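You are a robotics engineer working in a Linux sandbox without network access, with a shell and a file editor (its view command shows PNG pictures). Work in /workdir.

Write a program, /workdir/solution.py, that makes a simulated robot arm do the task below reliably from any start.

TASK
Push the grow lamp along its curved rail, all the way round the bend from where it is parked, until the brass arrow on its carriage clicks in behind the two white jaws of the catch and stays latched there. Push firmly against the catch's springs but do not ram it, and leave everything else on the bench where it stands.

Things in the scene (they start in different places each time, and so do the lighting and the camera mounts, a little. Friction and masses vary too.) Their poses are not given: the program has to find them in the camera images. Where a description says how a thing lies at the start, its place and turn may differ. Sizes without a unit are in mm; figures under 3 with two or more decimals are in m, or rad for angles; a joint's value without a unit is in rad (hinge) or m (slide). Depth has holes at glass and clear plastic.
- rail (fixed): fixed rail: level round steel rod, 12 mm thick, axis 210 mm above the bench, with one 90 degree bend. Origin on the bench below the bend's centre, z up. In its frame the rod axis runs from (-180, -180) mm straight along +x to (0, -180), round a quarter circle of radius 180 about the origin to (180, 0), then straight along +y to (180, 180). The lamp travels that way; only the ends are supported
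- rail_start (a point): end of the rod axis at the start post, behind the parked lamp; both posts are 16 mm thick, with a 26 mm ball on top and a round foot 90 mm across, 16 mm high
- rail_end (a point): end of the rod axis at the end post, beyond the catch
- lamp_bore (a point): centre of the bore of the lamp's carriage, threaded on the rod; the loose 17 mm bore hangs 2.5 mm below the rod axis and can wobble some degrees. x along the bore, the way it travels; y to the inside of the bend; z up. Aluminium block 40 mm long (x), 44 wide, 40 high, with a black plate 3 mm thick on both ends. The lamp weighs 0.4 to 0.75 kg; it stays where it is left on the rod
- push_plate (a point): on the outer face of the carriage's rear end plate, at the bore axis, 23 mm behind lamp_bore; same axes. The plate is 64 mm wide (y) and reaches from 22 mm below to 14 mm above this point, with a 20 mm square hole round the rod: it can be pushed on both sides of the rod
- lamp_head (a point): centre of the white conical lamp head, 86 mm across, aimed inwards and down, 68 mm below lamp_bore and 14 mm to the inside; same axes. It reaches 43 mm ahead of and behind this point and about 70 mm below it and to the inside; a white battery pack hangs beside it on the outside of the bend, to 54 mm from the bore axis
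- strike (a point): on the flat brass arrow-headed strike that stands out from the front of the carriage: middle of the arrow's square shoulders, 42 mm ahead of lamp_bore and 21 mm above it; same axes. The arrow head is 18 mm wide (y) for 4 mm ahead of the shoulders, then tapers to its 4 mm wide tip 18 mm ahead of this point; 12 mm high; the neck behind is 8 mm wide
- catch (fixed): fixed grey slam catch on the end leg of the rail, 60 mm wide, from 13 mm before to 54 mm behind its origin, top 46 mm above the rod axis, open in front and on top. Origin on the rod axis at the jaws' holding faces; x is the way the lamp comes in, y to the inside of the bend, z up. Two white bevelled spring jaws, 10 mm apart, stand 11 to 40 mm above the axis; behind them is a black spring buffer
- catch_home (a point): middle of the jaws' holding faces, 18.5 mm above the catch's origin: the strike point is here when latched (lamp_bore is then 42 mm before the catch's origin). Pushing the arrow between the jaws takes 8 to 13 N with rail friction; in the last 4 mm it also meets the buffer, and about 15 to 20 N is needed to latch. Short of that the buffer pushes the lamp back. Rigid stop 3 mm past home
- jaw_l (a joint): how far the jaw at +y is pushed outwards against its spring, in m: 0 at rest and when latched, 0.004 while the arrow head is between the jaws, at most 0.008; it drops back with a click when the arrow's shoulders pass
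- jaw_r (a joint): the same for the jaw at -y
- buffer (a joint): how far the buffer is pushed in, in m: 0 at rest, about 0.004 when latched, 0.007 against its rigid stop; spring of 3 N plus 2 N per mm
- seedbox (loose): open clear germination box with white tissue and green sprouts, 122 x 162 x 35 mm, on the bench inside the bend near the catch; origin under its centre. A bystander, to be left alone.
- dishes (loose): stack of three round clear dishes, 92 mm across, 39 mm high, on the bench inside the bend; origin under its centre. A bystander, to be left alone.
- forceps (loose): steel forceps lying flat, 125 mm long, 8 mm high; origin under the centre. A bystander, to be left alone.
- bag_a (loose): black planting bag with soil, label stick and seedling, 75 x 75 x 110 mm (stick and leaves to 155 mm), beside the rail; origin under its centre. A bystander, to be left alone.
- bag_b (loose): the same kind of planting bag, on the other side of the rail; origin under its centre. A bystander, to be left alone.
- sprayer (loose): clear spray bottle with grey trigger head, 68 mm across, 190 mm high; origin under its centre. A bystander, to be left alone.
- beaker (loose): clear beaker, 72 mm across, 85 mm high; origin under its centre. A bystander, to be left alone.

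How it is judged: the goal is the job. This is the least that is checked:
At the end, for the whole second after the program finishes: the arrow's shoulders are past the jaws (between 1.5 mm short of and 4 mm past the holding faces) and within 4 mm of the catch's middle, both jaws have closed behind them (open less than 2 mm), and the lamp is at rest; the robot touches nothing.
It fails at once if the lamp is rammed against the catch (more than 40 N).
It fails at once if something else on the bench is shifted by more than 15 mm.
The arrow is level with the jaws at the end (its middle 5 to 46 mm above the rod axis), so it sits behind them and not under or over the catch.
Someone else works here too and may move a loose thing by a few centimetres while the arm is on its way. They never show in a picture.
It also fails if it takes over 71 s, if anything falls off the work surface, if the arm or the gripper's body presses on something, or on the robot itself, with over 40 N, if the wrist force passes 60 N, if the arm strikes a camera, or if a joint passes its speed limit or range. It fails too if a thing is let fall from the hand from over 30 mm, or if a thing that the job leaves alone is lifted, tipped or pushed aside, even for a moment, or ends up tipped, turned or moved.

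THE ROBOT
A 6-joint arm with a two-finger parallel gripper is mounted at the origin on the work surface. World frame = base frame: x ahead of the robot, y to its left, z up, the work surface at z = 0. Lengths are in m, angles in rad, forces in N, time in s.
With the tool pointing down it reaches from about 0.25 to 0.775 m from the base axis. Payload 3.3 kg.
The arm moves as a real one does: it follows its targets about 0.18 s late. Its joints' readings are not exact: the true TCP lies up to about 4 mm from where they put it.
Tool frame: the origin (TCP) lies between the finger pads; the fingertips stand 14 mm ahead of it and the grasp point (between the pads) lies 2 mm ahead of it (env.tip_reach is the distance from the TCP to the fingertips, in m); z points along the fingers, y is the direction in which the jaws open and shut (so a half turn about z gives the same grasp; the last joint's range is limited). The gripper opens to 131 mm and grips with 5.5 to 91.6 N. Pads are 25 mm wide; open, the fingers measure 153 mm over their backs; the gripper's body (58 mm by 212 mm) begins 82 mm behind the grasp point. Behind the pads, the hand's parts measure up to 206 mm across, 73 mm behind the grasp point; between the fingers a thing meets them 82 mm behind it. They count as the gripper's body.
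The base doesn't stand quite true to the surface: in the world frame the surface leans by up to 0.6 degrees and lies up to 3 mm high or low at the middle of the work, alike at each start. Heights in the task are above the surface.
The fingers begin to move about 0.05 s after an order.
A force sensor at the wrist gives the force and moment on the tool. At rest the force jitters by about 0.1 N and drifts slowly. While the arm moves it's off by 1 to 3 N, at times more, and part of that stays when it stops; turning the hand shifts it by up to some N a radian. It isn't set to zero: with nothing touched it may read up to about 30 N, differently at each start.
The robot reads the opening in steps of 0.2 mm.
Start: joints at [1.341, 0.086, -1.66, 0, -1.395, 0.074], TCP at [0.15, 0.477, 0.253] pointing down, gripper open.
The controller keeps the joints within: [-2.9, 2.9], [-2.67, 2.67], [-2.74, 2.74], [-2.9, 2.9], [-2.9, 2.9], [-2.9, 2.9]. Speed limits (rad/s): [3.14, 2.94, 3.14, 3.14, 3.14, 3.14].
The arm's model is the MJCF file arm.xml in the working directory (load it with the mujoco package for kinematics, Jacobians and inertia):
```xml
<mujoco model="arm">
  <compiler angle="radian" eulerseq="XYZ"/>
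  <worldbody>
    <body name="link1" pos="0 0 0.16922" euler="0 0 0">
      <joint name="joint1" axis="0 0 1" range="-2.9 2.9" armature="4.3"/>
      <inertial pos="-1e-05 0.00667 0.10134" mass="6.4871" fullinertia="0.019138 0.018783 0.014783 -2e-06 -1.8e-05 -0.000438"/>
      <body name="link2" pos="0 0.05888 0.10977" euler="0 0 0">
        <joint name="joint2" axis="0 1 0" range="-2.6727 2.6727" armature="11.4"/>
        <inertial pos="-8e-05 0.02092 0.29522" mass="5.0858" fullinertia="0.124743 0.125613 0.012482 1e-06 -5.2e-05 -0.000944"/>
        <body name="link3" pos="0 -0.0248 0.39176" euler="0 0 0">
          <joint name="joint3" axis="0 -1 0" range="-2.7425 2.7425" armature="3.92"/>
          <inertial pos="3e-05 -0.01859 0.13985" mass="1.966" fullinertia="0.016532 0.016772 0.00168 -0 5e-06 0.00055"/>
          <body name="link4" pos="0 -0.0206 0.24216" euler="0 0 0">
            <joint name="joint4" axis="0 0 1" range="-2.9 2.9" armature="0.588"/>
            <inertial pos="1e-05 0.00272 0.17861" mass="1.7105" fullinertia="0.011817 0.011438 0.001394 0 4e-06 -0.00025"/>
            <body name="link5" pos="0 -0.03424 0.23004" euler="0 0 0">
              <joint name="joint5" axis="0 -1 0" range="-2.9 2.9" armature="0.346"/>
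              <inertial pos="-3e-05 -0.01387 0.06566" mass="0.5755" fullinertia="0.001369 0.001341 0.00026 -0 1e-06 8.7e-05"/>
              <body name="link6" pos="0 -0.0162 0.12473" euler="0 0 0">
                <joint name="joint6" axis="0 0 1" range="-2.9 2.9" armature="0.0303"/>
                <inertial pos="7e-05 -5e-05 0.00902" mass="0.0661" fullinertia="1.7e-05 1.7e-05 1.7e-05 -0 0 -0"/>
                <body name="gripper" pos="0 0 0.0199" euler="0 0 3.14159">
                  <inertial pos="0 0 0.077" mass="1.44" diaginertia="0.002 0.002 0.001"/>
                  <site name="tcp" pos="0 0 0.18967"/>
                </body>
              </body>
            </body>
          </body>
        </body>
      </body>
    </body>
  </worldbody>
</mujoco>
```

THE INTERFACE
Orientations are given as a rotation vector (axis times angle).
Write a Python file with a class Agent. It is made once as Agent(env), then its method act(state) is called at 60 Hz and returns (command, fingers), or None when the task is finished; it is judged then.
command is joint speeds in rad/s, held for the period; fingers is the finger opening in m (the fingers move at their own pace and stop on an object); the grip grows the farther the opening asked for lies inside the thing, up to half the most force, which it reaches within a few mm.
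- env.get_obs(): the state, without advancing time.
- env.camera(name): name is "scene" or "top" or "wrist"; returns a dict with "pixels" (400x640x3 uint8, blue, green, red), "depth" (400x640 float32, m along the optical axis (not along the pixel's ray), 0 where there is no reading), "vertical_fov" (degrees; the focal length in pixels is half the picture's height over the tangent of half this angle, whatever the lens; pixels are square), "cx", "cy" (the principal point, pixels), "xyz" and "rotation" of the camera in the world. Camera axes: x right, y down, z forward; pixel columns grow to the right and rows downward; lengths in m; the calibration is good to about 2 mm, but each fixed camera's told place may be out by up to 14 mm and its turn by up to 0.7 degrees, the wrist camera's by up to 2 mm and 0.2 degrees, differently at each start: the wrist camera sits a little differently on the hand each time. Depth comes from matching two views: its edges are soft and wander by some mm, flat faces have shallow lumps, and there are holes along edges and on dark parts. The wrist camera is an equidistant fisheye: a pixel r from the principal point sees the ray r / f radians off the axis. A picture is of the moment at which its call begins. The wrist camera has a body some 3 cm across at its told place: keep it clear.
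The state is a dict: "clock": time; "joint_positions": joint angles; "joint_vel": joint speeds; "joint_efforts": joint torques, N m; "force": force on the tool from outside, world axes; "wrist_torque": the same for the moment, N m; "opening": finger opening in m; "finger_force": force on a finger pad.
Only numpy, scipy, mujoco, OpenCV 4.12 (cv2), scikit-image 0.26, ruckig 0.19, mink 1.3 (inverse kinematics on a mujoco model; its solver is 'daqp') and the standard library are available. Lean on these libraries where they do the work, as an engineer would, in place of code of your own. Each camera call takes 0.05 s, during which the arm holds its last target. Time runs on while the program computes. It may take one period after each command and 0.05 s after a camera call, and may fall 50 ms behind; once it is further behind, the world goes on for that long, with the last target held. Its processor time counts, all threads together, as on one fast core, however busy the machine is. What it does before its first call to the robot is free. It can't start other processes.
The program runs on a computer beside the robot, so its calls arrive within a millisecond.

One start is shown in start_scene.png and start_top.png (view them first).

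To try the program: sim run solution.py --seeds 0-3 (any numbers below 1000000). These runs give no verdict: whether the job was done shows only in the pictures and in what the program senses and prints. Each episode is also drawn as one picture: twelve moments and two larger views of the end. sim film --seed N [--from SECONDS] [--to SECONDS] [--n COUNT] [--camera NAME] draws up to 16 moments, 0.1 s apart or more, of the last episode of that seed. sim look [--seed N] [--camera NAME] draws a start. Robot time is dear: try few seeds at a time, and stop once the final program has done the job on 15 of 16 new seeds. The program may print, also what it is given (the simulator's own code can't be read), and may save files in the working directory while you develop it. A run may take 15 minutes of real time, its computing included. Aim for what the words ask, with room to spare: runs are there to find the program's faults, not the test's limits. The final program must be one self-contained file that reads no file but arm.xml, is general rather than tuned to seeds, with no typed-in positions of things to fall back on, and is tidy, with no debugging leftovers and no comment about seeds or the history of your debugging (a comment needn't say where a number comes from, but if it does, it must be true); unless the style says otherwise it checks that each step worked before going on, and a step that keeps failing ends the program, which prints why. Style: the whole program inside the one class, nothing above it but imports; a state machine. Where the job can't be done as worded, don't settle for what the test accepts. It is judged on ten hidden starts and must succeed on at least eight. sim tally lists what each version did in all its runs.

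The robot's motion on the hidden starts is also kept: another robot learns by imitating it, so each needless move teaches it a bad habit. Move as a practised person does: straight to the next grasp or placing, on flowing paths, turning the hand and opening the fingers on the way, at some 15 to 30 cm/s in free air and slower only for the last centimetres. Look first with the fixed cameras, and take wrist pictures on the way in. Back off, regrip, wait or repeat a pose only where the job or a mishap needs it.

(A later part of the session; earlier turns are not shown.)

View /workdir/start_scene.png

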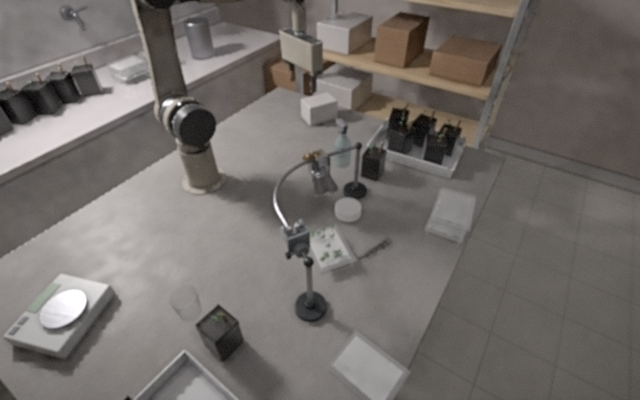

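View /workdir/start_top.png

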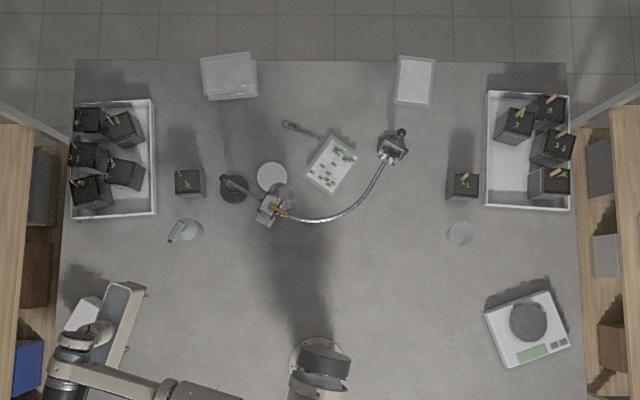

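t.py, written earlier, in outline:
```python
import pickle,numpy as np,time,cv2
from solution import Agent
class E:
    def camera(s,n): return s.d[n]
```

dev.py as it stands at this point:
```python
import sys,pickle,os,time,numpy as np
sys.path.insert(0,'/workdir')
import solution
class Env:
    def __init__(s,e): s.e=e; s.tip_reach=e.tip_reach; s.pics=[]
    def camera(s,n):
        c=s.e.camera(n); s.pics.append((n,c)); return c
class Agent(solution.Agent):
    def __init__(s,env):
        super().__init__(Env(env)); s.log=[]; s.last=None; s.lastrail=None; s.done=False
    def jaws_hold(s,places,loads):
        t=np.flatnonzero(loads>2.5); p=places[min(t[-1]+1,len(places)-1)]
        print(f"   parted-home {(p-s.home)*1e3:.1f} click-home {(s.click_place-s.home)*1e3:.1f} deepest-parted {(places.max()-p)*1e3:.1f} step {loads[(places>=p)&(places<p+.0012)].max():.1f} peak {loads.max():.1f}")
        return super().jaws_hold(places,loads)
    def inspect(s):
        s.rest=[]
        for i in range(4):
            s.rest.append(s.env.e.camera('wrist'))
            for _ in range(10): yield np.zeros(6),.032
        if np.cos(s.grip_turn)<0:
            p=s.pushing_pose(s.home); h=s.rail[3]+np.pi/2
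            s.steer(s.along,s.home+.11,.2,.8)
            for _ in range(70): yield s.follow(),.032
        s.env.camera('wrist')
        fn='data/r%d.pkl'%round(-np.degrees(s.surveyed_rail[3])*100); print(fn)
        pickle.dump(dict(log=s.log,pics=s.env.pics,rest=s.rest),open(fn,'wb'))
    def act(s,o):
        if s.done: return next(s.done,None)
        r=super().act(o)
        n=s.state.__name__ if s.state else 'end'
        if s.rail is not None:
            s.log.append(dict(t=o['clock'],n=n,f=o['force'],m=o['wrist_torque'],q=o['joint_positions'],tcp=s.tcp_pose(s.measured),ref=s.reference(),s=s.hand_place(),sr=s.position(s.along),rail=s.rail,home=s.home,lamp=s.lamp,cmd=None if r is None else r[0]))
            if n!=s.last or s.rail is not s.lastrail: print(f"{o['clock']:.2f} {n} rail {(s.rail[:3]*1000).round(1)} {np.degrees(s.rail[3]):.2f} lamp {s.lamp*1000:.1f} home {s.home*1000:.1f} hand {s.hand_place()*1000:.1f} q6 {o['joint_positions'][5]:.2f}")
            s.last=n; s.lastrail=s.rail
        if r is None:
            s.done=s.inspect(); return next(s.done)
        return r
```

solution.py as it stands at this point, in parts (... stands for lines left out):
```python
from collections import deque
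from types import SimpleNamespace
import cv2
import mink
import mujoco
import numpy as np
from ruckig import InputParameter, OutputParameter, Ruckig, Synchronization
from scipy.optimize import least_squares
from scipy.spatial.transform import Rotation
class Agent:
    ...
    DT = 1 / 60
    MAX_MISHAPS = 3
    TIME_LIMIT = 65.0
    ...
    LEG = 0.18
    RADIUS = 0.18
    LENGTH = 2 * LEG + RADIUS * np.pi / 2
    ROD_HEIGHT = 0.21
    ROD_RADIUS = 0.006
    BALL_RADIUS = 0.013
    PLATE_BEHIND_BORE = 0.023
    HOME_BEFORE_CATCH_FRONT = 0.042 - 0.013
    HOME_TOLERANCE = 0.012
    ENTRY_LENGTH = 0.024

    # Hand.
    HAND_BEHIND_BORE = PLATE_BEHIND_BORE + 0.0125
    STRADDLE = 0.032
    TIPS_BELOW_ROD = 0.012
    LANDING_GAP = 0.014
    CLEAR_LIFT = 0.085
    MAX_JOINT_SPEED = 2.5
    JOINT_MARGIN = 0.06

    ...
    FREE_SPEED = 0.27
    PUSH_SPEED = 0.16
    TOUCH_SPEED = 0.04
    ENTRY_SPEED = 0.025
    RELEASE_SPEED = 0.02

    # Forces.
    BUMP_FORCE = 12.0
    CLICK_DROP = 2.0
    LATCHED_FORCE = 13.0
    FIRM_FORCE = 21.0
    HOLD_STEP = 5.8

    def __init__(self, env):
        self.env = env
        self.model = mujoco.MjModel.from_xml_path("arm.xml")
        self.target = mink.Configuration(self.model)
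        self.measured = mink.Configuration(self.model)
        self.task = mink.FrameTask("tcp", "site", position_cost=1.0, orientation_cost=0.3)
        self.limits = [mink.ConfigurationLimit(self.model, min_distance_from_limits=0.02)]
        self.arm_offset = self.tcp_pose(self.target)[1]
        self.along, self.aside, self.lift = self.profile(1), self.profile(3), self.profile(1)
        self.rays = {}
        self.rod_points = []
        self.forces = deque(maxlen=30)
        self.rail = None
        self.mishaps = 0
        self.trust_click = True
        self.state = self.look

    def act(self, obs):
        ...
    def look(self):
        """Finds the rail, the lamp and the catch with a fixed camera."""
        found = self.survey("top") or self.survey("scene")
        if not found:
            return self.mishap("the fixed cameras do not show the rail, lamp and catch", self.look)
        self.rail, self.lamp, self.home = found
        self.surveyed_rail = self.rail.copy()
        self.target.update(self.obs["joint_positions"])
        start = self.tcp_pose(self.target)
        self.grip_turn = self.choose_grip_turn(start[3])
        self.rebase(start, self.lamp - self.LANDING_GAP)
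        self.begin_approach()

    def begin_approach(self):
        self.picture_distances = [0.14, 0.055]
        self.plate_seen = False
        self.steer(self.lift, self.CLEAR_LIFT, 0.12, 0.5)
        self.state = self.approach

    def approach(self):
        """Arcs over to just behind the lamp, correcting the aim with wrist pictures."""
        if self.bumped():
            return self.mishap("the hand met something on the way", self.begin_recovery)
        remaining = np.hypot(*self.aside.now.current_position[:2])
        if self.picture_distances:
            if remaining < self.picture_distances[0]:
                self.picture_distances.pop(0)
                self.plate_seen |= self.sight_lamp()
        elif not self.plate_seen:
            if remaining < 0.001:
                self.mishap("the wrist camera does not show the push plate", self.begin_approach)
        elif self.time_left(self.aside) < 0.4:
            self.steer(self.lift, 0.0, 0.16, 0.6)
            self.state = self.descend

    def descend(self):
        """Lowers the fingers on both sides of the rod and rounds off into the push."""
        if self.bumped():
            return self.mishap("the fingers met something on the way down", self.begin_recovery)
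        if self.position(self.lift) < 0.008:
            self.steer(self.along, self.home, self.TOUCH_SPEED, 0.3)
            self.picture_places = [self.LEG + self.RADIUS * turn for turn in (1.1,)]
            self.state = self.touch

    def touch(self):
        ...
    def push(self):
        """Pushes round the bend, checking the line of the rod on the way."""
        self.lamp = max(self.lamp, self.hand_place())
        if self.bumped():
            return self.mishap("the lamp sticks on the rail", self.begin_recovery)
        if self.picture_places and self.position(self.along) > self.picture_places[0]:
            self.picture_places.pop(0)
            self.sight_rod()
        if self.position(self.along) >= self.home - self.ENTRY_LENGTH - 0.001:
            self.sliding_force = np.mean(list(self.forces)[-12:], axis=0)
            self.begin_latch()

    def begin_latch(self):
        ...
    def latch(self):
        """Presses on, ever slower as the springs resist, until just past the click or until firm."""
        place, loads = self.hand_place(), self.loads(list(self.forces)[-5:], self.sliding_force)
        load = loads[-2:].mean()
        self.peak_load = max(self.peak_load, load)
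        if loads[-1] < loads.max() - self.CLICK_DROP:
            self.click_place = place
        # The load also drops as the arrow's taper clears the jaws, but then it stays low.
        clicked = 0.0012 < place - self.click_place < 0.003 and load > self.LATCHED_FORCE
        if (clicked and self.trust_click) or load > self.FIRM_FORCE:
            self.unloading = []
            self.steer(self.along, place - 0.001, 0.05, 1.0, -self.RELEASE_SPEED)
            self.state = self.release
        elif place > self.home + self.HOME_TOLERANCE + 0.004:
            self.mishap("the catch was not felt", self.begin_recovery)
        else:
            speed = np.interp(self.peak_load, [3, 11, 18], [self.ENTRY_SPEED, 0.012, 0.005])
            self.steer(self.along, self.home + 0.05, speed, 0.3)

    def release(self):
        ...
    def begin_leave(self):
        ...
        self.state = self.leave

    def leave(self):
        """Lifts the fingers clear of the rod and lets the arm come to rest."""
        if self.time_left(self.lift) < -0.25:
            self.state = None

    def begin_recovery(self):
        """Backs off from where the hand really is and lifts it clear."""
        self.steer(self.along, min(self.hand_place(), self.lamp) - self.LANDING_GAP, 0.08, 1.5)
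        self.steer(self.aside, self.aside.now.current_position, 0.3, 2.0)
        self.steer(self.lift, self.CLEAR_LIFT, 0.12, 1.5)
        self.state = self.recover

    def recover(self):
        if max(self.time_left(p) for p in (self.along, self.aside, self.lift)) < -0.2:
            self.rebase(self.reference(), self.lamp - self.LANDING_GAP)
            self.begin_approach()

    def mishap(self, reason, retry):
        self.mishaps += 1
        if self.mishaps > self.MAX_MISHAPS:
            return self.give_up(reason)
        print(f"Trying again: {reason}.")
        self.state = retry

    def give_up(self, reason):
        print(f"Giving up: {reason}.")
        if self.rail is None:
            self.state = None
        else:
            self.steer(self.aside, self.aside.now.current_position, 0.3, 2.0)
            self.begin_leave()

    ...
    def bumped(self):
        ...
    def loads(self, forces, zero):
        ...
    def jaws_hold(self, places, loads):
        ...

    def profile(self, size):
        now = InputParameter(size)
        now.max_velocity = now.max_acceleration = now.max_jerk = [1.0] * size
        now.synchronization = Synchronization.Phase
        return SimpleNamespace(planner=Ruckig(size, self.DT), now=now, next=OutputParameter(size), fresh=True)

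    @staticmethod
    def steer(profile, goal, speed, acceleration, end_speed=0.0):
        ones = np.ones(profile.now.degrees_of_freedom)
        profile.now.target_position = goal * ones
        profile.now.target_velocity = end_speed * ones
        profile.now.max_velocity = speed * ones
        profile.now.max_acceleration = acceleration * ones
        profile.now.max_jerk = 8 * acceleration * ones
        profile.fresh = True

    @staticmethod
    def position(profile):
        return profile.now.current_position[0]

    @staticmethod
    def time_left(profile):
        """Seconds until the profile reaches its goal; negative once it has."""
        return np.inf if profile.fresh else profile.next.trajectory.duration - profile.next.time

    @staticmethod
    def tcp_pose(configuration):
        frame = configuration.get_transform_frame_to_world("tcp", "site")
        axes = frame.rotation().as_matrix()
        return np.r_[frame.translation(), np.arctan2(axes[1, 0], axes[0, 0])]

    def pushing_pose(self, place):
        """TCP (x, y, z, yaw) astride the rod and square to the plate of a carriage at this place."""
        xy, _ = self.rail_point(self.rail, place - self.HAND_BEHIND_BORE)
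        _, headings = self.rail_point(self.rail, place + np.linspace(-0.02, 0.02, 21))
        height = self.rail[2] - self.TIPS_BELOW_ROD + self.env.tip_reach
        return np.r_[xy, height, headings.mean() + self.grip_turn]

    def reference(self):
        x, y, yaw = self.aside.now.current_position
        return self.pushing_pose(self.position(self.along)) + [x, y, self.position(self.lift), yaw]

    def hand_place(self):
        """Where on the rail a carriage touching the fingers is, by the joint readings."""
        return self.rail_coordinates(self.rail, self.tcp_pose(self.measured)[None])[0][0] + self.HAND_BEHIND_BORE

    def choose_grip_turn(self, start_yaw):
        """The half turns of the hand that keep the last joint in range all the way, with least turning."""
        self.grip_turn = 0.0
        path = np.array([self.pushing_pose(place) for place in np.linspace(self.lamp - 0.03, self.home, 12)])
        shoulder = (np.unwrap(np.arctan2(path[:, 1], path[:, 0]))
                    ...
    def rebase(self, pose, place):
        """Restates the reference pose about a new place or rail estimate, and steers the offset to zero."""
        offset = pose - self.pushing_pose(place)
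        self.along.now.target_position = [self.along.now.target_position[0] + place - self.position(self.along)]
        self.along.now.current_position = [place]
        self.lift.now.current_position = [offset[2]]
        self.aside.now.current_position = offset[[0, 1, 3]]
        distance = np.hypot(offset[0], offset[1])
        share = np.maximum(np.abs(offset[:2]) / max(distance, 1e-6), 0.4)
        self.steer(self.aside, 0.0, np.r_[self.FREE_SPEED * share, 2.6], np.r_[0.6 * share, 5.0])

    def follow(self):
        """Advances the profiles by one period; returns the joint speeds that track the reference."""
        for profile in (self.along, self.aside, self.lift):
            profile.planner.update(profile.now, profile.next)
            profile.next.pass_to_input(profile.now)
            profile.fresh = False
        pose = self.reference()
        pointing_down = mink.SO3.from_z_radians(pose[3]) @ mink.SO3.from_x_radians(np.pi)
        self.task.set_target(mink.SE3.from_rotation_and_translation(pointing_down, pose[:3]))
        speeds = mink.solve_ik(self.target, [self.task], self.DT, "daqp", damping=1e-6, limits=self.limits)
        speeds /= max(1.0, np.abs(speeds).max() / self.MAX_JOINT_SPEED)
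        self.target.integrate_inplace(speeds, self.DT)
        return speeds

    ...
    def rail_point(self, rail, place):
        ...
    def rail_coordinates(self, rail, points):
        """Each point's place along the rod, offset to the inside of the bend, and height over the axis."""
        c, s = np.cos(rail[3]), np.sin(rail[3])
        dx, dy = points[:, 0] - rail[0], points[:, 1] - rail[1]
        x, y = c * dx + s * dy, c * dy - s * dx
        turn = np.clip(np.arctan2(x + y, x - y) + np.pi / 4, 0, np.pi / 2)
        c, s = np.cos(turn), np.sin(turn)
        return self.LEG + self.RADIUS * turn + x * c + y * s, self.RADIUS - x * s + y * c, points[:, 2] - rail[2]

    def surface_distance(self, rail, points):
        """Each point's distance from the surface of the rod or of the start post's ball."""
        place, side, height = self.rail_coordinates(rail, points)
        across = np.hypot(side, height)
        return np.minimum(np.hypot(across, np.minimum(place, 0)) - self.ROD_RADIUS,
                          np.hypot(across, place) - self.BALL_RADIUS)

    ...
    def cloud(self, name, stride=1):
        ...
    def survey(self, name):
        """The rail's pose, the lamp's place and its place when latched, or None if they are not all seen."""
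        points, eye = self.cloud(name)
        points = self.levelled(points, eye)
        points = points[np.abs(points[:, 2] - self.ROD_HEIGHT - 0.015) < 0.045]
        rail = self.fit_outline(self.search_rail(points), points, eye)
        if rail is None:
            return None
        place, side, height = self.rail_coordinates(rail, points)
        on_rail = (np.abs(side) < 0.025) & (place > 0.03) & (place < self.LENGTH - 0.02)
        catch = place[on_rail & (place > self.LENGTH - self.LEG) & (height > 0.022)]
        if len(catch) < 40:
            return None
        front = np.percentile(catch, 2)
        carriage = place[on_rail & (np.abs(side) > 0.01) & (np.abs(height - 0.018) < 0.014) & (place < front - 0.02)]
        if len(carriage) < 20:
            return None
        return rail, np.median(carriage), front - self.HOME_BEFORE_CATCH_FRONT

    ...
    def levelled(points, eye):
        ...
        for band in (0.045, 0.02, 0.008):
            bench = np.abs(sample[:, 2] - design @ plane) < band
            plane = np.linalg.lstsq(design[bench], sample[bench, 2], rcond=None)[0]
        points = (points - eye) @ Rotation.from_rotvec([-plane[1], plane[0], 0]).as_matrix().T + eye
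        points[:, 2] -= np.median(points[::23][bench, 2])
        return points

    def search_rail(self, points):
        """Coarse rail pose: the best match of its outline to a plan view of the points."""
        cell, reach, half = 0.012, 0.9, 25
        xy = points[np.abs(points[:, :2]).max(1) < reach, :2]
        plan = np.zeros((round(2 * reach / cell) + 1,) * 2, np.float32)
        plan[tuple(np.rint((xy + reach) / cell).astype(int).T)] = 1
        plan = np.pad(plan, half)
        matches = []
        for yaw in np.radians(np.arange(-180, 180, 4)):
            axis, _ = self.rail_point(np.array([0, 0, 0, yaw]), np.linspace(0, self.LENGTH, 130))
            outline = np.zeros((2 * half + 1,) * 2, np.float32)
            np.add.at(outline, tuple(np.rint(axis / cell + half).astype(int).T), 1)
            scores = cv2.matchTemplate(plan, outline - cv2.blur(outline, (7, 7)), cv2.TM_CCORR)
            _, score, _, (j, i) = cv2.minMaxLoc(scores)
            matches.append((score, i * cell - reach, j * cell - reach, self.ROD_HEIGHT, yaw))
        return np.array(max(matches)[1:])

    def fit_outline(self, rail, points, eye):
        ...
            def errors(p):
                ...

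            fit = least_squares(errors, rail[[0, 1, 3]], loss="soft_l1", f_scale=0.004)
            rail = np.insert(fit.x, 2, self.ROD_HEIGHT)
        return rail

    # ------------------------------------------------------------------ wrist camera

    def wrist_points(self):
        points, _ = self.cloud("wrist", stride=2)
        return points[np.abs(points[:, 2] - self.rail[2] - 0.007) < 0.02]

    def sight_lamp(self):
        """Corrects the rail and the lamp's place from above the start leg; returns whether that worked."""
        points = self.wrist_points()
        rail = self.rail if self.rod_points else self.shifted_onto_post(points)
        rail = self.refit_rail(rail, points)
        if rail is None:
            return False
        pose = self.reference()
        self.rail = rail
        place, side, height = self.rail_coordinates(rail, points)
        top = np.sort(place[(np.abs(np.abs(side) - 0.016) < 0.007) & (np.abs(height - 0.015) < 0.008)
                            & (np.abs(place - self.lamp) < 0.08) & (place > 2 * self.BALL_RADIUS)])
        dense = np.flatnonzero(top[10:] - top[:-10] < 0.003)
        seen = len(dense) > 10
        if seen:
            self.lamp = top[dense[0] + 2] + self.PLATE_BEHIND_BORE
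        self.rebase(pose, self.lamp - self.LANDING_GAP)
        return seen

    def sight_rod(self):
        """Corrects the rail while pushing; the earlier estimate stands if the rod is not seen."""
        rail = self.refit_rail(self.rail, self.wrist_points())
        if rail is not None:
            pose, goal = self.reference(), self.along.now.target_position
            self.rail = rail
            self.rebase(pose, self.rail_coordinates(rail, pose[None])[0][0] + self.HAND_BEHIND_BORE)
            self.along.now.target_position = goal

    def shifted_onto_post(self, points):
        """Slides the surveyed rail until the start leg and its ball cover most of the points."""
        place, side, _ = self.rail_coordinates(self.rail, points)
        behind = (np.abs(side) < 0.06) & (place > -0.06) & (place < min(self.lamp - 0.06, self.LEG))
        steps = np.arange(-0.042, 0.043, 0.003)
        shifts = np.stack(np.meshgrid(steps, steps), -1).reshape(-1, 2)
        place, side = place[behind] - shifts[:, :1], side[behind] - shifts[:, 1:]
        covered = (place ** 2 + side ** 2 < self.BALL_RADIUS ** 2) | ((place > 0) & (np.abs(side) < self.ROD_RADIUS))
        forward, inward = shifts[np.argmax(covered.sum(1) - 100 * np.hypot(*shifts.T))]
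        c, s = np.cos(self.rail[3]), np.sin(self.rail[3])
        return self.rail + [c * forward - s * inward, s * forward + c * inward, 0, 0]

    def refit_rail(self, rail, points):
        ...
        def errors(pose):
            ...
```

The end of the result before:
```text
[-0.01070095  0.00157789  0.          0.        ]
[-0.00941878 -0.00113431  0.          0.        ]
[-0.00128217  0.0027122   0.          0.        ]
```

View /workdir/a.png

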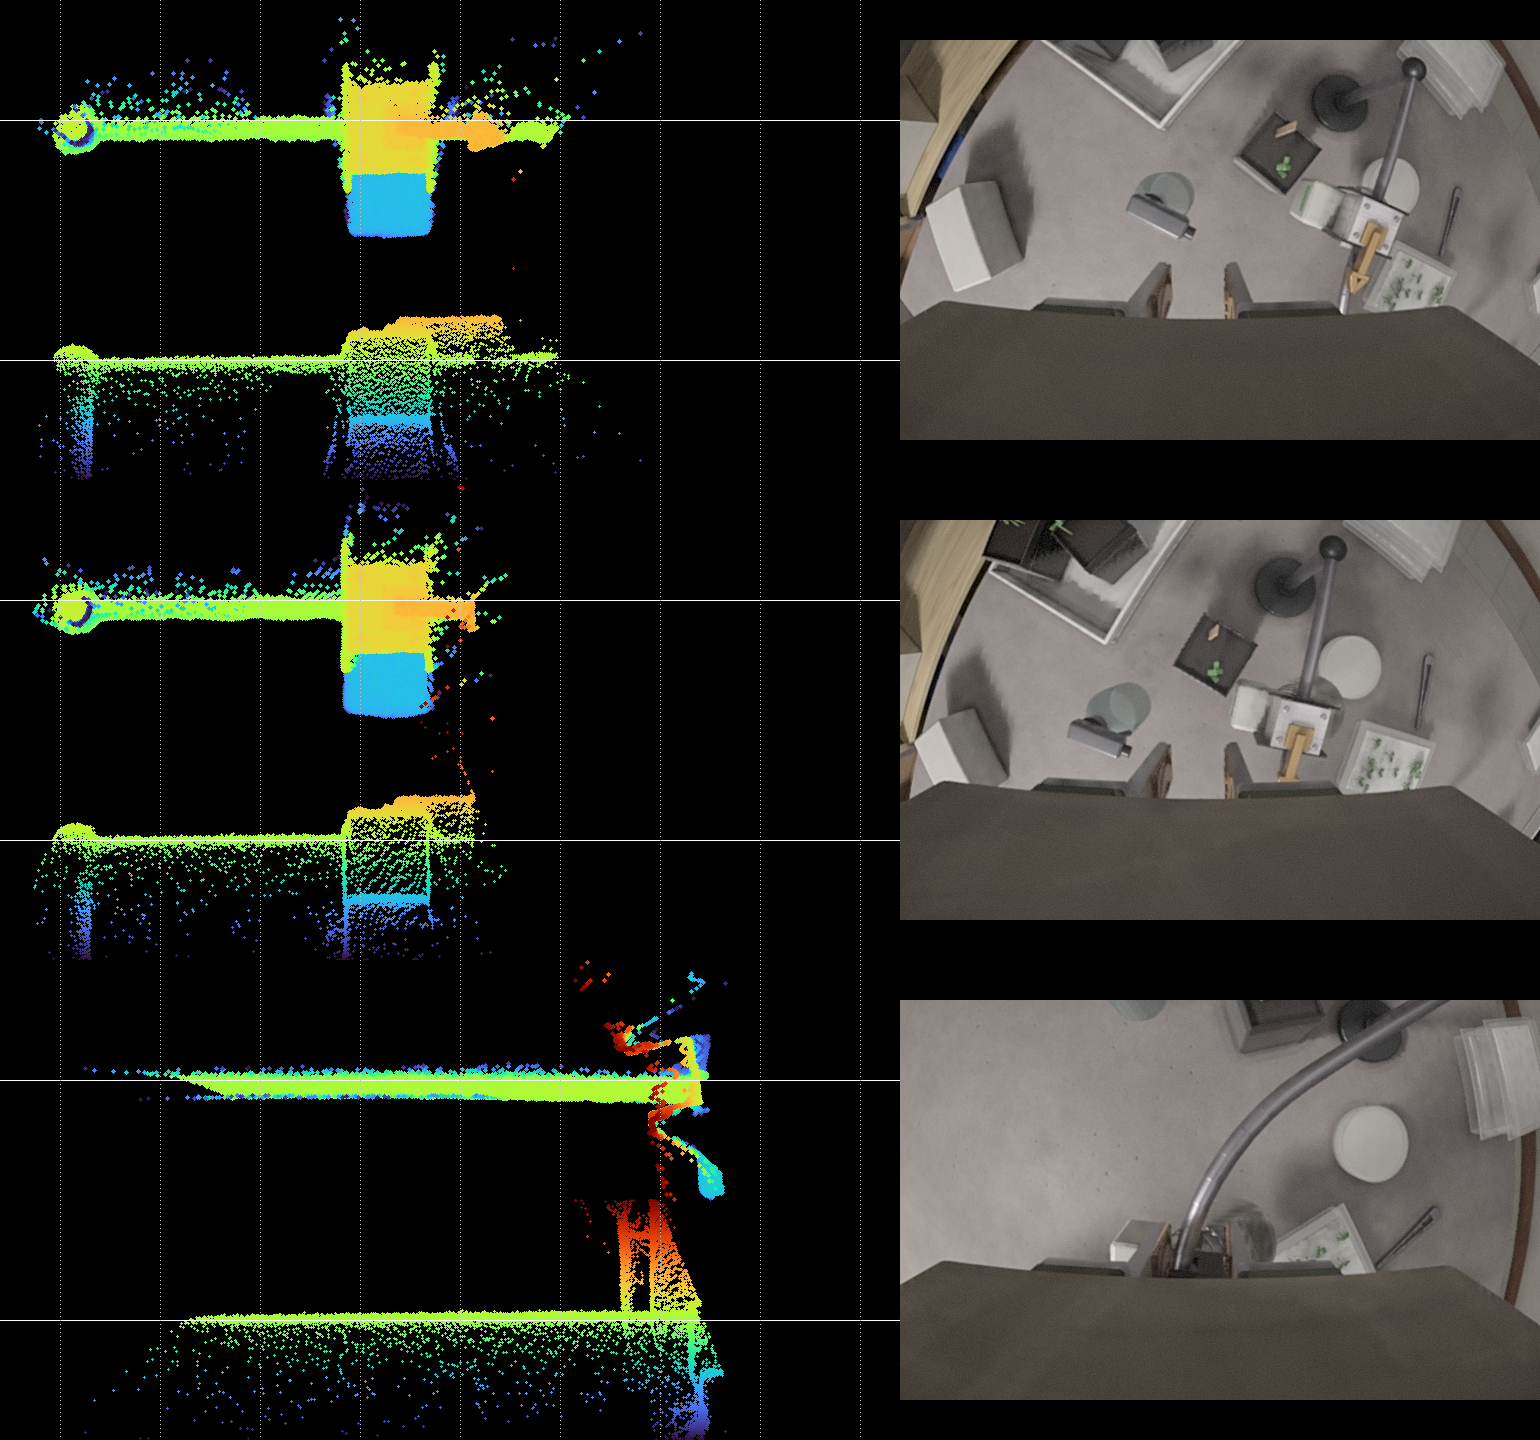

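```bash
cd /workdir; python3 - <<'E'
s=open('solution.py').read()
def rep(a,b):
    global s
    assert s.count(a)==1,a
    s=s.replace(a,b)
rep("        self.rail = None\n","        self.rail = None\n        self.lean = np.zeros(2)\n")
rep("height = self.rail[2] - self.TIPS_BELOW_ROD + self.env.tip_reach","height = self.rail[2] + self.lean @ (xy - self.rail[:2]) - self.TIPS_BELOW_ROD + self.env.tip_reach")
rep('''        return self.LEG + self.RADIUS * turn + x * c + y * s, self.RADIUS - x * s + y * c, points[:, 2] - rail[2]
''','''        height = points[:, 2] - rail[2] - self.lean[0] * dx - self.lean[1] * dy
        return self.LEG + self.RADIUS * turn + x * c + y * s, self.RADIUS - x * s + y * c, height
''')
rep('''from the surface of the rod or of the start post's ball."""''','''from the upper surface of the rod or of the start post's ball."""''')
rep("across = np.hypot(side, height)","across = np.hypot(side, np.maximum(height, 0))")
a=s.index("    @staticmethod\n    def levelled");b=s.index("    def search_rail")
s=s[:a]+'''    @staticmethod
    def bench_plane(points):
        """The bench's slopes along x and y, and its height at the origin."""
        sample = points[::23]
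        design = np.c_[sample[:, :2], np.ones(len(sample))]
        plane = np.zeros(3)
        for band in (0.045, 0.02, 0.008, 0.005):
            bench = np.abs(sample[:, 2] - design @ plane) < band
            plane = np.linalg.lstsq(design[bench], sample[bench, 2], rcond=None)[0]
        return plane

    def levelled(self, points, eye):
        """Turns and shifts a fixed camera's points so that the bench lies at z = 0."""
        plane = self.bench_plane(points)
        turn = Rotation.from_rotvec([-plane[1], plane[0], 0]).as_matrix()
        return (points - eye) @ turn.T + eye - [0, 0, plane @ [eye[0], eye[1], 1]]

'''+s[b:]
a=s.index("    def wrist_points");b=s.index("    def shifted_onto_post")
s=s[:a]+'''    def sight_lamp(self):
        """Corrects the rail and the lamp's place from above; returns whether the push plate was seen."""
        points, _ = self.cloud("wrist", stride=2)
        pose = self.reference()
        if not self.rod_points:
            plane = self.bench_plane(points)
            self.lean = plane[:2]
            self.surveyed_rail[2] = plane @ [*self.surveyed_rail[:2], 1] + self.ROD_HEIGHT
            self.rail = self.shifted_onto_post(self.surveyed_rail, points)
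        plate = self.find_plate(points) if self.refit_rail(points) else None
        if plate is not None:
            self.lamp = plate + self.PLATE_BEHIND_BORE
        self.rebase(pose, self.lamp - self.LANDING_GAP)
        return plate is not None

    def sight_rod(self):
        """Corrects the rail while pushing; the earlier estimate stands if the rod is not seen."""
        points, _ = self.cloud("wrist", stride=2)
        pose = self.reference()
        if self.refit_rail(points):
            self.rebase(pose, self.place_pushed_from(pose))

    def find_plate(self, points):
        """The place where the carriage's top begins, or None."""
        place, side, height = self.rail_coordinates(self.rail, points)
        top = np.sort(place[(np.abs(side) < 0.024) & (np.abs(height - 0.016) < 0.007)
                            & (np.abs(place - self.lamp) < 0.08) & (place > 2 * self.BALL_RADIUS)])
        dense = np.flatnonzero(top[12:] - top[:-12] < 0.003)
        return top[dense[0] + 2] if len(dense) > 12 else None

'''+s[b:]
a=s.index("    def shifted_onto_post")
s=s[:a]+'''    def shifted_onto_post(self, rail, points):
        """Slides the rail until the start leg and its ball cover the most points."""
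        place, side, height = self.rail_coordinates(rail, points)
        behind = ((np.abs(height - 0.007) < 0.01) & (np.abs(side) < 0.06)
                  & (place > -0.06) & (place < min(self.lamp - 0.06, self.LEG)))
        steps = np.arange(-0.042, 0.043, 0.003)
        shifts = np.stack(np.meshgrid(steps, steps), -1).reshape(-1, 2)
        place, side = place[behind] - shifts[:, :1], side[behind] - shifts[:, 1:]
        covered = (place ** 2 + side ** 2 < self.BALL_RADIUS ** 2) | ((place > 0) & (np.abs(side) < self.ROD_RADIUS))
        forward, inward = shifts[np.argmax(covered.sum(1) - 100 * np.hypot(*shifts.T))]
        c, s = np.cos(rail[3]), np.sin(rail[3])
        return rail + [c * forward - s * inward, s * forward + c * inward, 0, 0]

    def refit_rail(self, points):
        """Fits the rail to this and the earlier wrist pictures; returns whether this one shows the rod."""
        place, _, height = self.rail_coordinates(self.rail, points)
        bare = (np.abs(place - self.lamp - 0.01) > 0.065) & (place < self.home) & (height > -0.001)
        points = points[bare & (self.surface_distance(self.rail, points) < 0.01)]
        if len(points) < 30:
            return False
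        points = points[np.linspace(0, len(points) - 1, 200).astype(int)]
        everything = np.vstack(self.rod_points + [points])

        def errors(pose):
            drift = (pose - self.surveyed_rail) * [0.02, 0.02, 0.5, 0.3]
            return np.r_[self.surface_distance(pose, everything), np.tile(drift, 10)]

        rail = least_squares(errors, self.rail, loss="soft_l1", f_scale=0.001, x_scale=[1, 1, 1, 5], max_nfev=15).x
        if np.median(np.abs(self.surface_distance(rail, points))) > 0.002:
            return False
        self.rod_points.append(points)
        self.rail = rail
        return True
'''
rep('''    def hand_place(self):
        """Where on the rail a carriage touching the fingers is, by the joint readings."""
        return self.rail_coordinates(self.rail, self.tcp_pose(self.measured)[None])[0][0] + self.HAND_BEHIND_BORE
''','''    def place_pushed_from(self, pose):
        """The place of a carriage that touches the fingers at this TCP pose."""
        return self.rail_coordinates(self.rail, pose[None])[0][0] + self.HAND_BEHIND_BORE

    def hand_place(self):
        return self.place_pushed_from(self.tcp_pose(self.measured))
''')
rep("        self.along.now.target_position = [self.along.now.target_position[0] + place - self.position(self.along)]\n","")
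rep('''        self.rebase(start, self.lamp - self.LANDING_GAP)
        self.begin_approach()

    def begin_approach(self):
''','''        self.steer(self.lift, self.CLEAR_LIFT, 0.12, 0.5)
        self.begin_approach(start)

    def begin_approach(self, pose):
        self.aim_behind_lamp(pose)
''')
rep('''        self.steer(self.lift, self.CLEAR_LIFT, 0.12, 0.5)
        self.state = self.approach
''','''        self.state = self.approach

    def aim_behind_lamp(self, pose):
        self.rebase(pose, self.lamp - self.LANDING_GAP)
        self.steer(self.along, self.lamp - self.LANDING_GAP, self.TOUCH_SPEED, 0.3)
''')
rep('''        self.rebase(pose, self.lamp - self.LANDING_GAP)
        return plate''','''        self.aim_behind_lamp(pose)
        return plate''')
rep('push plate", self.begin_approach)','push plate", self.begin_recovery)')
a=s.index("    def begin_recovery");b=s.index("    def mishap")
s=s[:a]+'''    def begin_recovery(self):
        """Backs off and rises, higher each time to widen the wrist camera's view."""
        self.halt_sideways()
        self.steer(self.along, min(self.position(self.along), self.lamp - self.LANDING_GAP), 0.08, 1.5)
        self.steer(self.lift, self.CLEAR_LIFT + 0.03 * self.mishaps, 0.18, 1.5)
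        self.state = self.recover

    def recover(self):
        if max(self.time_left(profile) for profile in (self.along, self.aside, self.lift)) < -0.1:
            self.begin_approach(self.reference())

'''+s[b:]
rep("            self.steer(self.aside, self.aside.now.current_position, 0.3, 2.0)\n","            self.halt_sideways()\n")
rep("    def follow(self):",'''    def halt_sideways(self):
        self.steer(self.aside, self.aside.now.current_position, [0.3, 0.3, 2.6], np.array([2.0, 2.0, 10.0]))

    def follow(self):''')
rep('''            self.picture_places = [self.LEG + self.RADIUS * turn for turn in (1.1,)]
''','''            self.rod_checked = False
''')
rep('''        if self.picture_places and self.position(self.along) > self.picture_places[0]:
            self.picture_places.pop(0)
''','''        if not self.rod_checked and self.position(self.along) > self.ROD_CHECK_PLACE:
            self.rod_checked = True
''')
rep("    HOME_TOLERANCE","    ROD_CHECK_PLACE = LEG + 1.1 * RADIUS\n    HOME_TOLERANCE")
rep("CLICK_DROP = 2.0","CLICK_DROP = 1.2")
open('solution.py','w').write(s)
E
cat > t7.py <<'E'
import pickle,numpy as np,time,glob,cv2
from solution import Agent
from t import plan
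rows=[]
for fn in sorted(glob.glob('data/r*.pkl')):
    D=pickle.load(open(fn,'rb')); L=D['log']
    class E:
        tip_reach=.014
        def camera(s,n): return s.p.pop(0)[1]
    e=E();e.p=list(D['pics']);a=Agent(e); a.act(dict(force=L[0]['f'],joint_positions=L[0]['q'],clock=0,opening=.1));print(fn,a.rail,a.lamp,a.home)
    for i in range(2):
        t=time.process_time(); ok=a.sight_lamp(); print(ok,a.rail.round(4),round(a.lamp,4),a.lean.round(4),round(time.process_time()-t,3))
    a.lamp=.35; t=time.process_time();a.sight_rod(); print(a.rail.round(4),[np.abs(a.surface_distance(a.rail,p)).mean().round(5) for p in a.rod_points],round(time.process_time()-t,3))
    e.p=e.p[-1:]; P,_=a.cloud('wrist',2); s,d,h=a.rail_coordinates(a.rail,P); a.lamp=a.home-.005
    k=(abs(d)<.03)&(h>.03)&(h<.05)&(s>.45)
    if k.sum(): print('  plate+23-home',a.find_plate(P)+.023-a.home,'front-29-home',np.percentile(s[k],2)-.029-a.home)
    rows.append(plan(a,a.rail,P))
cv2.imwrite('a.png',np.vstack(rows)[:,800:])
E
OMP_NUM_THREADS=1 python3 t7.py
```

View /workdir/a.png

```text
data/r13109.pkl [ 0.56646742  0.04519433  0.21       -2.28796265] 0.15463201660683593 0.5109676483480602
True [ 0.5533  0.0449  0.2066 -2.2888] 0.1504 [-0.0149  0.0003] 0.021
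True [ 0.5537  0.0454  0.2069 -2.2889] 0.1502 [-0.0149  0.0003] 0.012
[ 0.5543  0.0455  0.2072 -2.2875] [np.float64(0.00073), np.float64(0.0005), np.float64(0.00054)] 0.011
  plate+23-home -0.007044391664849381 front-29-home -0.004016091718053616
data/r14617.pkl [ 0.66702736 -0.06527376  0.21       -2.55111739] 0.11889121452294102 0.5134615527165648
True [ 0.6532 -0.0619  0.2039 -2.551 ] 0.1132 [-0.0123  0.0037] 0.016
True [ 0.6534 -0.0617  0.2041 -2.5508] 0.1124 [-0.0123  0.0037] 0.011
[ 0.6576 -0.0622  0.2045 -2.5354] [np.float64(0.00077), np.float64(0.00058), np.float64(0.00063)] 0.012
  plate+23-home -0.009499726956541221 front-29-home -0.007834083689803872
data/r15406.pkl [ 0.59041012 -0.02838209  0.21       -2.68889845] 0.12934178967143464 0.5249212246308834
True [ 0.5717 -0.0302  0.2053 -2.6891] 0.1257 [-0.0118  0.0014] 0.018
True [ 0.5718 -0.0298  0.2055 -2.6889] 0.1244 [-0.0118  0.0014] 0.012
[ 0.5738 -0.0304  0.2058 -2.6823] [np.float64(0.00069), np.float64(0.00059), np.float64(0.00055)] 0.012
  plate+23-home -0.005556137271389372 front-29-home -0.0042819935893368966
data/r15470.pkl [ 0.58981279  0.11100452  0.21       -2.70000035] 0.15971257846031986 0.5074835884145262
True [ 0.582   0.1113  0.2041 -2.6998] 0.1584 [-0.0127  0.0018] 0.018
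True [ 0.5818  0.1113  0.2044 -2.6995] 0.1582 [-0.0127  0.0018] 0.012
[ 0.5827  0.1111  0.2046 -2.6967] [np.float64(0.0007), np.float64(0.00058), np.float64(0.00071)] 0.011
  plate+23-home -0.061876831910886776 front-29-home -0.040541876157268175
```

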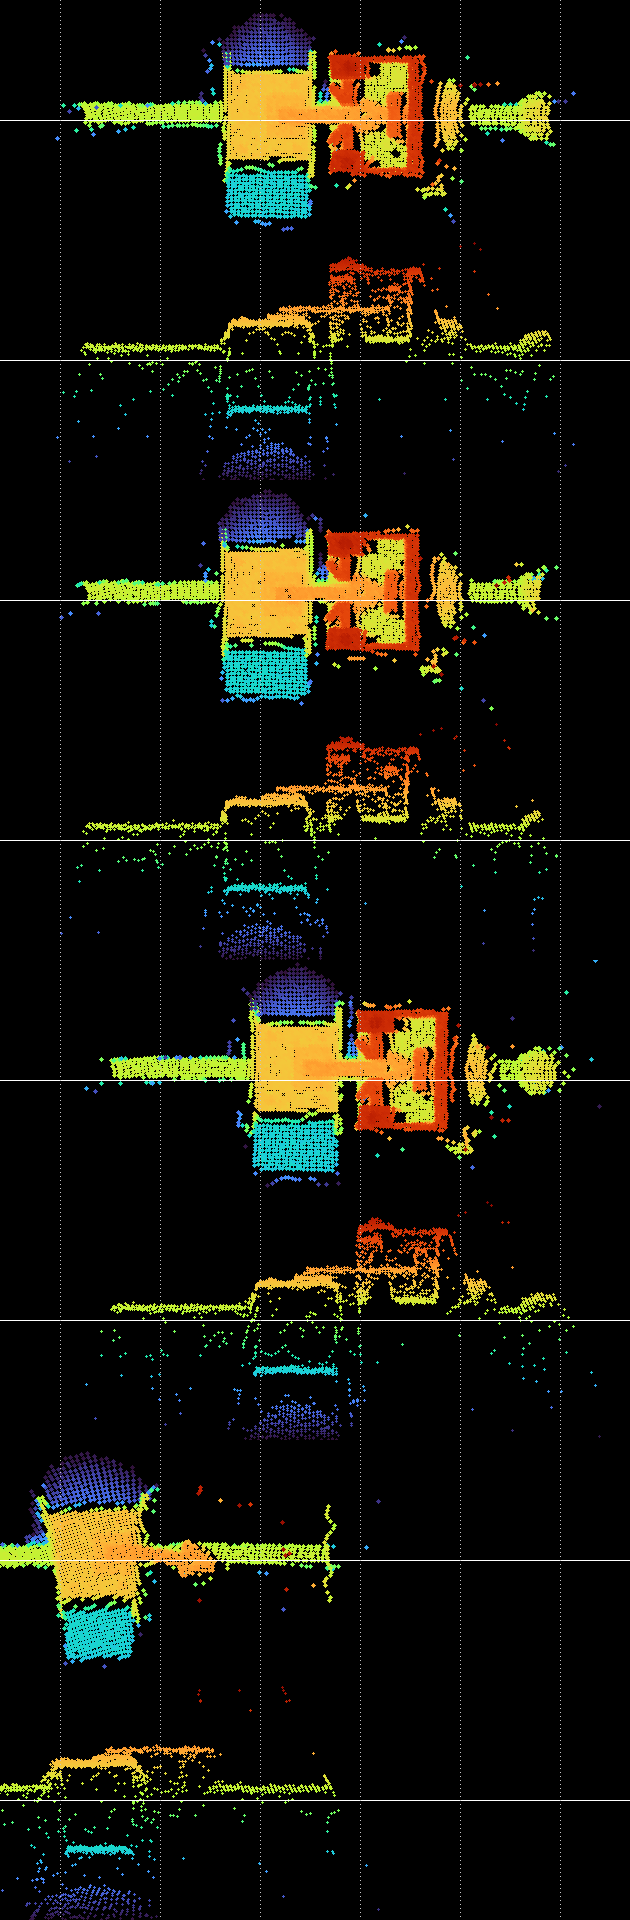

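```bash
cd /workdir; python3 - <<'E'
s=open('solution.py').read()
def rep(a,b):
    global s
    assert s.count(a)==1,a
    s=s.replace(a,b)
rep("    ROD_CHECK_PLACE = LEG + 1.1 * RADIUS\n","")
rep('''            self.rod_checked = False
''','''            self.picture_places = [self.LEG + turn * self.RADIUS for turn in (0.9, 1.5)]
''')
rep('''        if not self.rod_checked and self.position(self.along) > self.ROD_CHECK_PLACE:
            self.rod_checked = True
''','''        if self.picture_places and self.position(self.along) > self.picture_places[0]:
            self.picture_places.pop(0)
''')
rep('''        everything = np.vstack(self.rod_points + [points])
''','''        # The joints' errors change along the rail, so each earlier picture counts half as much.
        earlier = [seen[::2] for seen in self.rod_points]
        everything = np.vstack(earlier + [points])
''')
rep("        self.rod_points.append(points)\n","        self.rod_points = earlier + [points]\n")
rep("    HOME_TOLERANCE = ","    CATCH_EDGE_BIAS = 0.005  # the catch is felt about this much sooner than its edge is seen\n    HOME_TOLERANCE = ")
rep("front - self.HOME_BEFORE_CATCH_FRONT","front - self.CATCH_EDGE_BIAS - self.HOME_BEFORE_CATCH_FRONT")
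rep("STRADDLE = 0.032","STRADDLE = 0.034")
rep("ENTRY_LENGTH = 0.024","ENTRY_LENGTH = 0.022")
open('solution.py','w').write(s)
s=open('dev.py').read()
s=s.replace(",.032",",.034").replace('''    def inspect''','''    def begin_leave(s):
        super().begin_leave()
        P,_=s.cloud('wrist',2); s.env.pics.pop(); a,d,h=s.rail_coordinates(s.rail,P); p=s.tcp_pose(s.measured); a0,d0,_=s.rail_coordinates(s.rail,p[None])
        k=(abs(a-a0)<.03)&(abs(d)<.014)&(h>.002)&(h<.009)
        if k.sum()>10: print(f"   rod off hand centre {(np.median(d[k])-d0[0])*1e3:.1f} top {np.percentile(h[k],80)*1e3:.1f}")
    def inspect''')
open('dev.py','w').write(s)
E
rm data/r*; sim run dev.py --seeds 4,6,7,8 || sim run dev.py --seeds 4-7; python3 pl.py data/r*.pkl
```

View /workdir/a.png

```text
seed 4: ran (13.25 s)
  peaks (forces smoothed over 0.04 s; joint_speed as a share of its limit): {'wrist_N': 16.0, 'joint_speed': 0.4}
  printed:
    0.00 approach rail [589.8 111.  210. ] -154.70 lamp 159.7 home 502.5 hand 294.0 q6 0.07
    1.53 approach rail [582.2 111.4 204.1] -154.70 lamp 158.5 home 502.5 hand 242.3 q6 0.04
    1.88 approach rail [582.1 111.6 204.5] -154.69 lamp 157.7 home 502.5 hand 207.2 q6 0.05
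    2.13 descend rail [582.1 111.6 204.5] -154.69 lamp 157.7 home 502.5 hand 172.2 q6 0.04
    2.85 touch rail [582.1 111.6 204.5] -154.69 lamp 157.7 home 502.5 hand 144.1 q6 0.11
    3.43 push rail [582.1 111.6 204.5] -154.69 lamp 157.7 home 502.5 hand 155.1 q6 0.11
    4.77 push rail [583.2 111.2 204.8] -154.55 lamp 315.7 home 502.5 hand 315.6 q6 -0.67
    5.50 push rail [584.2 111.6 204.9] -154.53 lamp 423.3 home 502.5 hand 423.5 q6 -1.47
    5.95 latch rail [584.2 111.6 204.9] -154.53 lamp 470.5 home 502.5 hand 470.5 q6 -1.77
    7.87 release rail [584.2 111.6 204.9] -154.53 lamp 470.5 home 502.5 hand 505.0 q6 -1.87
       parted-home 1.0 click-home 1.2 deepest-parted 2.6 step 9.6 peak 16.5
    The lamp is latched.
       rod off hand centre 1.2 top 6.1
    8.67 leave rail [584.2 111.6 204.9] -154.53 lamp 470.5 home 502.5 hand 498.0 q6 -1.84
    9.87 end rail [584.2 111.6 204.9] -154.53 lamp 470.5 home 502.5 hand 482.7 q6 -1.81
    data/r15470.pkl
seed 6: ran (13.47 s)
  peaks (forces smoothed over 0.04 s; joint_speed as a share of its limit): {'wrist_N': 19.5, 'joint_speed': 0.41}
  printed:
    0.00 approach rail [548.1 -79.9 210. ] -140.62 lamp 149.1 home 513.7 hand 170.4 q6 0.07
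    1.70 approach rail [544.3 -87.1 206.6] -140.67 lamp 146.8 home 513.7 hand 140.8 q6 -0.23
    2.08 approach rail [544.9 -86.6 207.1] -140.65 lamp 146.4 home 513.7 hand 138.5 q6 -0.34
    2.37 descend rail [544.9 -86.6 207.1] -140.65 lamp 146.4 home 513.7 hand 136.7 q6 -0.41
    3.08 touch rail [544.9 -86.6 207.1] -140.65 lamp 146.4 home 513.7 hand 132.1 q6 -0.41
    3.67 push rail [544.9 -86.6 207.1] -140.65 lamp 146.4 home 513.7 hand 143.7 q6 -0.41
    5.07 push rail [545.2 -86.7 207.6] -140.64 lamp 315.3 home 513.7 hand 315.3 q6 -1.42
    5.80 push rail [546.6 -85.7 207.8] -140.60 lamp 423.6 home 513.7 hand 424.0 q6 -2.31
    6.32 latch rail [546.6 -85.7 207.8] -140.60 lamp 481.6 home 513.7 hand 481.6 q6 -2.61
    8.10 release rail [546.6 -85.7 207.8] -140.60 lamp 481.6 home 513.7 hand 514.6 q6 -2.65
       parted-home -0.7 click-home -0.6 deepest-parted 2.7 step 10.2 peak 17.2
    The lamp is latched.
       rod off hand centre 2.6 top 6.0
    8.88 leave rail [546.6 -85.7 207.8] -140.60 lamp 481.6 home 513.7 hand 507.6 q6 -2.64
    10.08 end rail [546.6 -85.7 207.8] -140.60 lamp 481.6 home 513.7 hand 491.9 q6 -2.63
    data/r14062.pkl
seed 7: ran (13.52 s, 0.06 s of it while the program computed)
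  peaks (forces smoothed over 0.04 s; joint_speed as a share of its limit): {'wrist_N': 18.14, 'joint_speed': 0.39}
  printed:
    0.00 approach rail [632.4 -39.8 210. ] -147.13 lamp 156.2 home 524.8 hand 247.5 q6 0.07
    1.93 approach rail [635.  -40.2 205.8] -147.18 lamp 153.8 home 524.8 hand 210.6 q6 -0.21
    2.31 approach rail [635.5 -39.6 206.2] -147.17 lamp 153.4 home 524.8 hand 178.0 q6 -0.26
    2.64 descend rail [635.5 -39.6 206.2] -147.17 lamp 153.4 home 524.8 hand 152.0 q6 -0.30
    3.36 touch rail [635.5 -39.6 206.2] -147.17 lamp 153.4 home 524.8 hand 139.8 q6 -0.27
    3.94 push rail [635.5 -39.6 206.2] -147.17 lamp 153.4 home 524.8 hand 150.7 q6 -0.27
    5.29 push rail [635.3 -39.4 206.4] -147.22 lamp 315.2 home 524.8 hand 315.4 q6 -1.17
    6.03 push rail [635.5 -39.7 206.6] -147.15 lamp 423.6 home 524.8 hand 423.1 q6 -2.00
    6.61 latch rail [635.5 -39.7 206.6] -147.15 lamp 493.4 home 524.8 hand 493.4 q6 -2.34
    8.14 release rail [635.5 -39.7 206.6] -147.15 lamp 493.4 home 524.8 hand 525.4 q6 -2.39
       parted-home -1.0 click-home -0.7 deepest-parted 2.6 step 8.9 peak 17.2
    The lamp is latched.
       rod off hand centre 2.1 top 5.6
    8.94 leave rail [635.5 -39.7 206.6] -147.15 lamp 493.4 home 524.8 hand 518.2 q6 -2.37
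    10.14 end rail [635.5 -39.7 206.6] -147.15 lamp 493.4 home 524.8 hand 503.1 q6 -2.35
    data/r14713.pkl
seed 8: ran (13.33 s, 0.05 s of it while the program computed)
  peaks (forces smoothed over 0.04 s; joint_speed as a share of its limit): {'wrist_N': 20.34, 'joint_speed': 0.4}
  printed:
    0.00 approach rail [614.9  15.1 210. ] -121.99 lamp 117.1 home 501.3 hand 70.4 q6 0.07
    1.58 approach rail [602.9  21.1 205.8] -122.01 lamp 115.9 home 501.3 hand 88.2 q6 -0.34
    1.90 approach rail [603.2  21.8 205.9] -121.99 lamp 115.5 home 501.3 hand 94.6 q6 -0.45
    2.22 descend rail [603.2  21.8 205.9] -121.99 lamp 115.5 home 501.3 hand 100.0 q6 -0.53
    2.93 touch rail [603.2  21.8 205.9] -121.99 lamp 115.5 home 501.3 hand 101.6 q6 -0.55
    3.52 push rail [603.2  21.8 205.9] -121.99 lamp 115.5 home 501.3 hand 112.8 q6 -0.56
    5.12 push rail [605.   21.9 206.4] -121.73 lamp 317.2 home 501.3 hand 316.4 q6 -1.64
    5.85 push rail [606.6  23.1 206.9] -121.67 lamp 423.4 home 501.3 hand 423.3 q6 -2.48
    6.28 latch rail [606.6  23.1 206.9] -121.67 lamp 469.6 home 501.3 hand 469.6 q6 -2.73
    7.97 release rail [606.6  23.1 206.9] -121.67 lamp 469.6 home 501.3 hand 504.1 q6 -2.77
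       parted-home 1.2 click-home 1.5 deepest-parted 2.4 step 8.7 peak 18.4
    The lamp is latched.
       rod off hand centre 2.7 top 5.4
    8.75 leave rail [606.6  23.1 206.9] -121.67 lamp 469.6 home 501.3 hand 496.7 q6 -2.77
    9.95 end rail [606.6  23.1 206.9] -121.67 lamp 469.6 home 501.3 hand 481.9 q6 -2.75
    data/r12199.pkl
seed 4 drawn, picture: /workdir/pics/film_19_4.png
seed 6 drawn, picture: /workdir/pics/film_19_6.png
seed 7 drawn, picture: /workdir/pics/film_19_7.png
seed 8 drawn, picture: /workdir/pics/film_19_8.png
4 run
data/r12199.pkl rest diff px [612, 84, 9] 
Traceback (most recent call last):
  File "/workdir/pl.py", line 18, in <module>
    A=Agent.__new__(Agent); side=np.array([A.rail_coordinates(L[-1]['rail'],p[None])[1][0] for p in g('tcp')])*1e3
                                           ~~~~~~~~~~~~~~~~~~^^^^^^^^^^^^^^^^^^^^^^^
  File "/workdir/solution.py", line 371, in rail_coordinates
    height = points[:, 2] - rail[2] - self.lean[0] * dx - self.lean[1] * dy
                                      ^^^^^^^^^
AttributeError: 'Agent' object has no attribute 'lean'. Did you mean: 'leave'?
```

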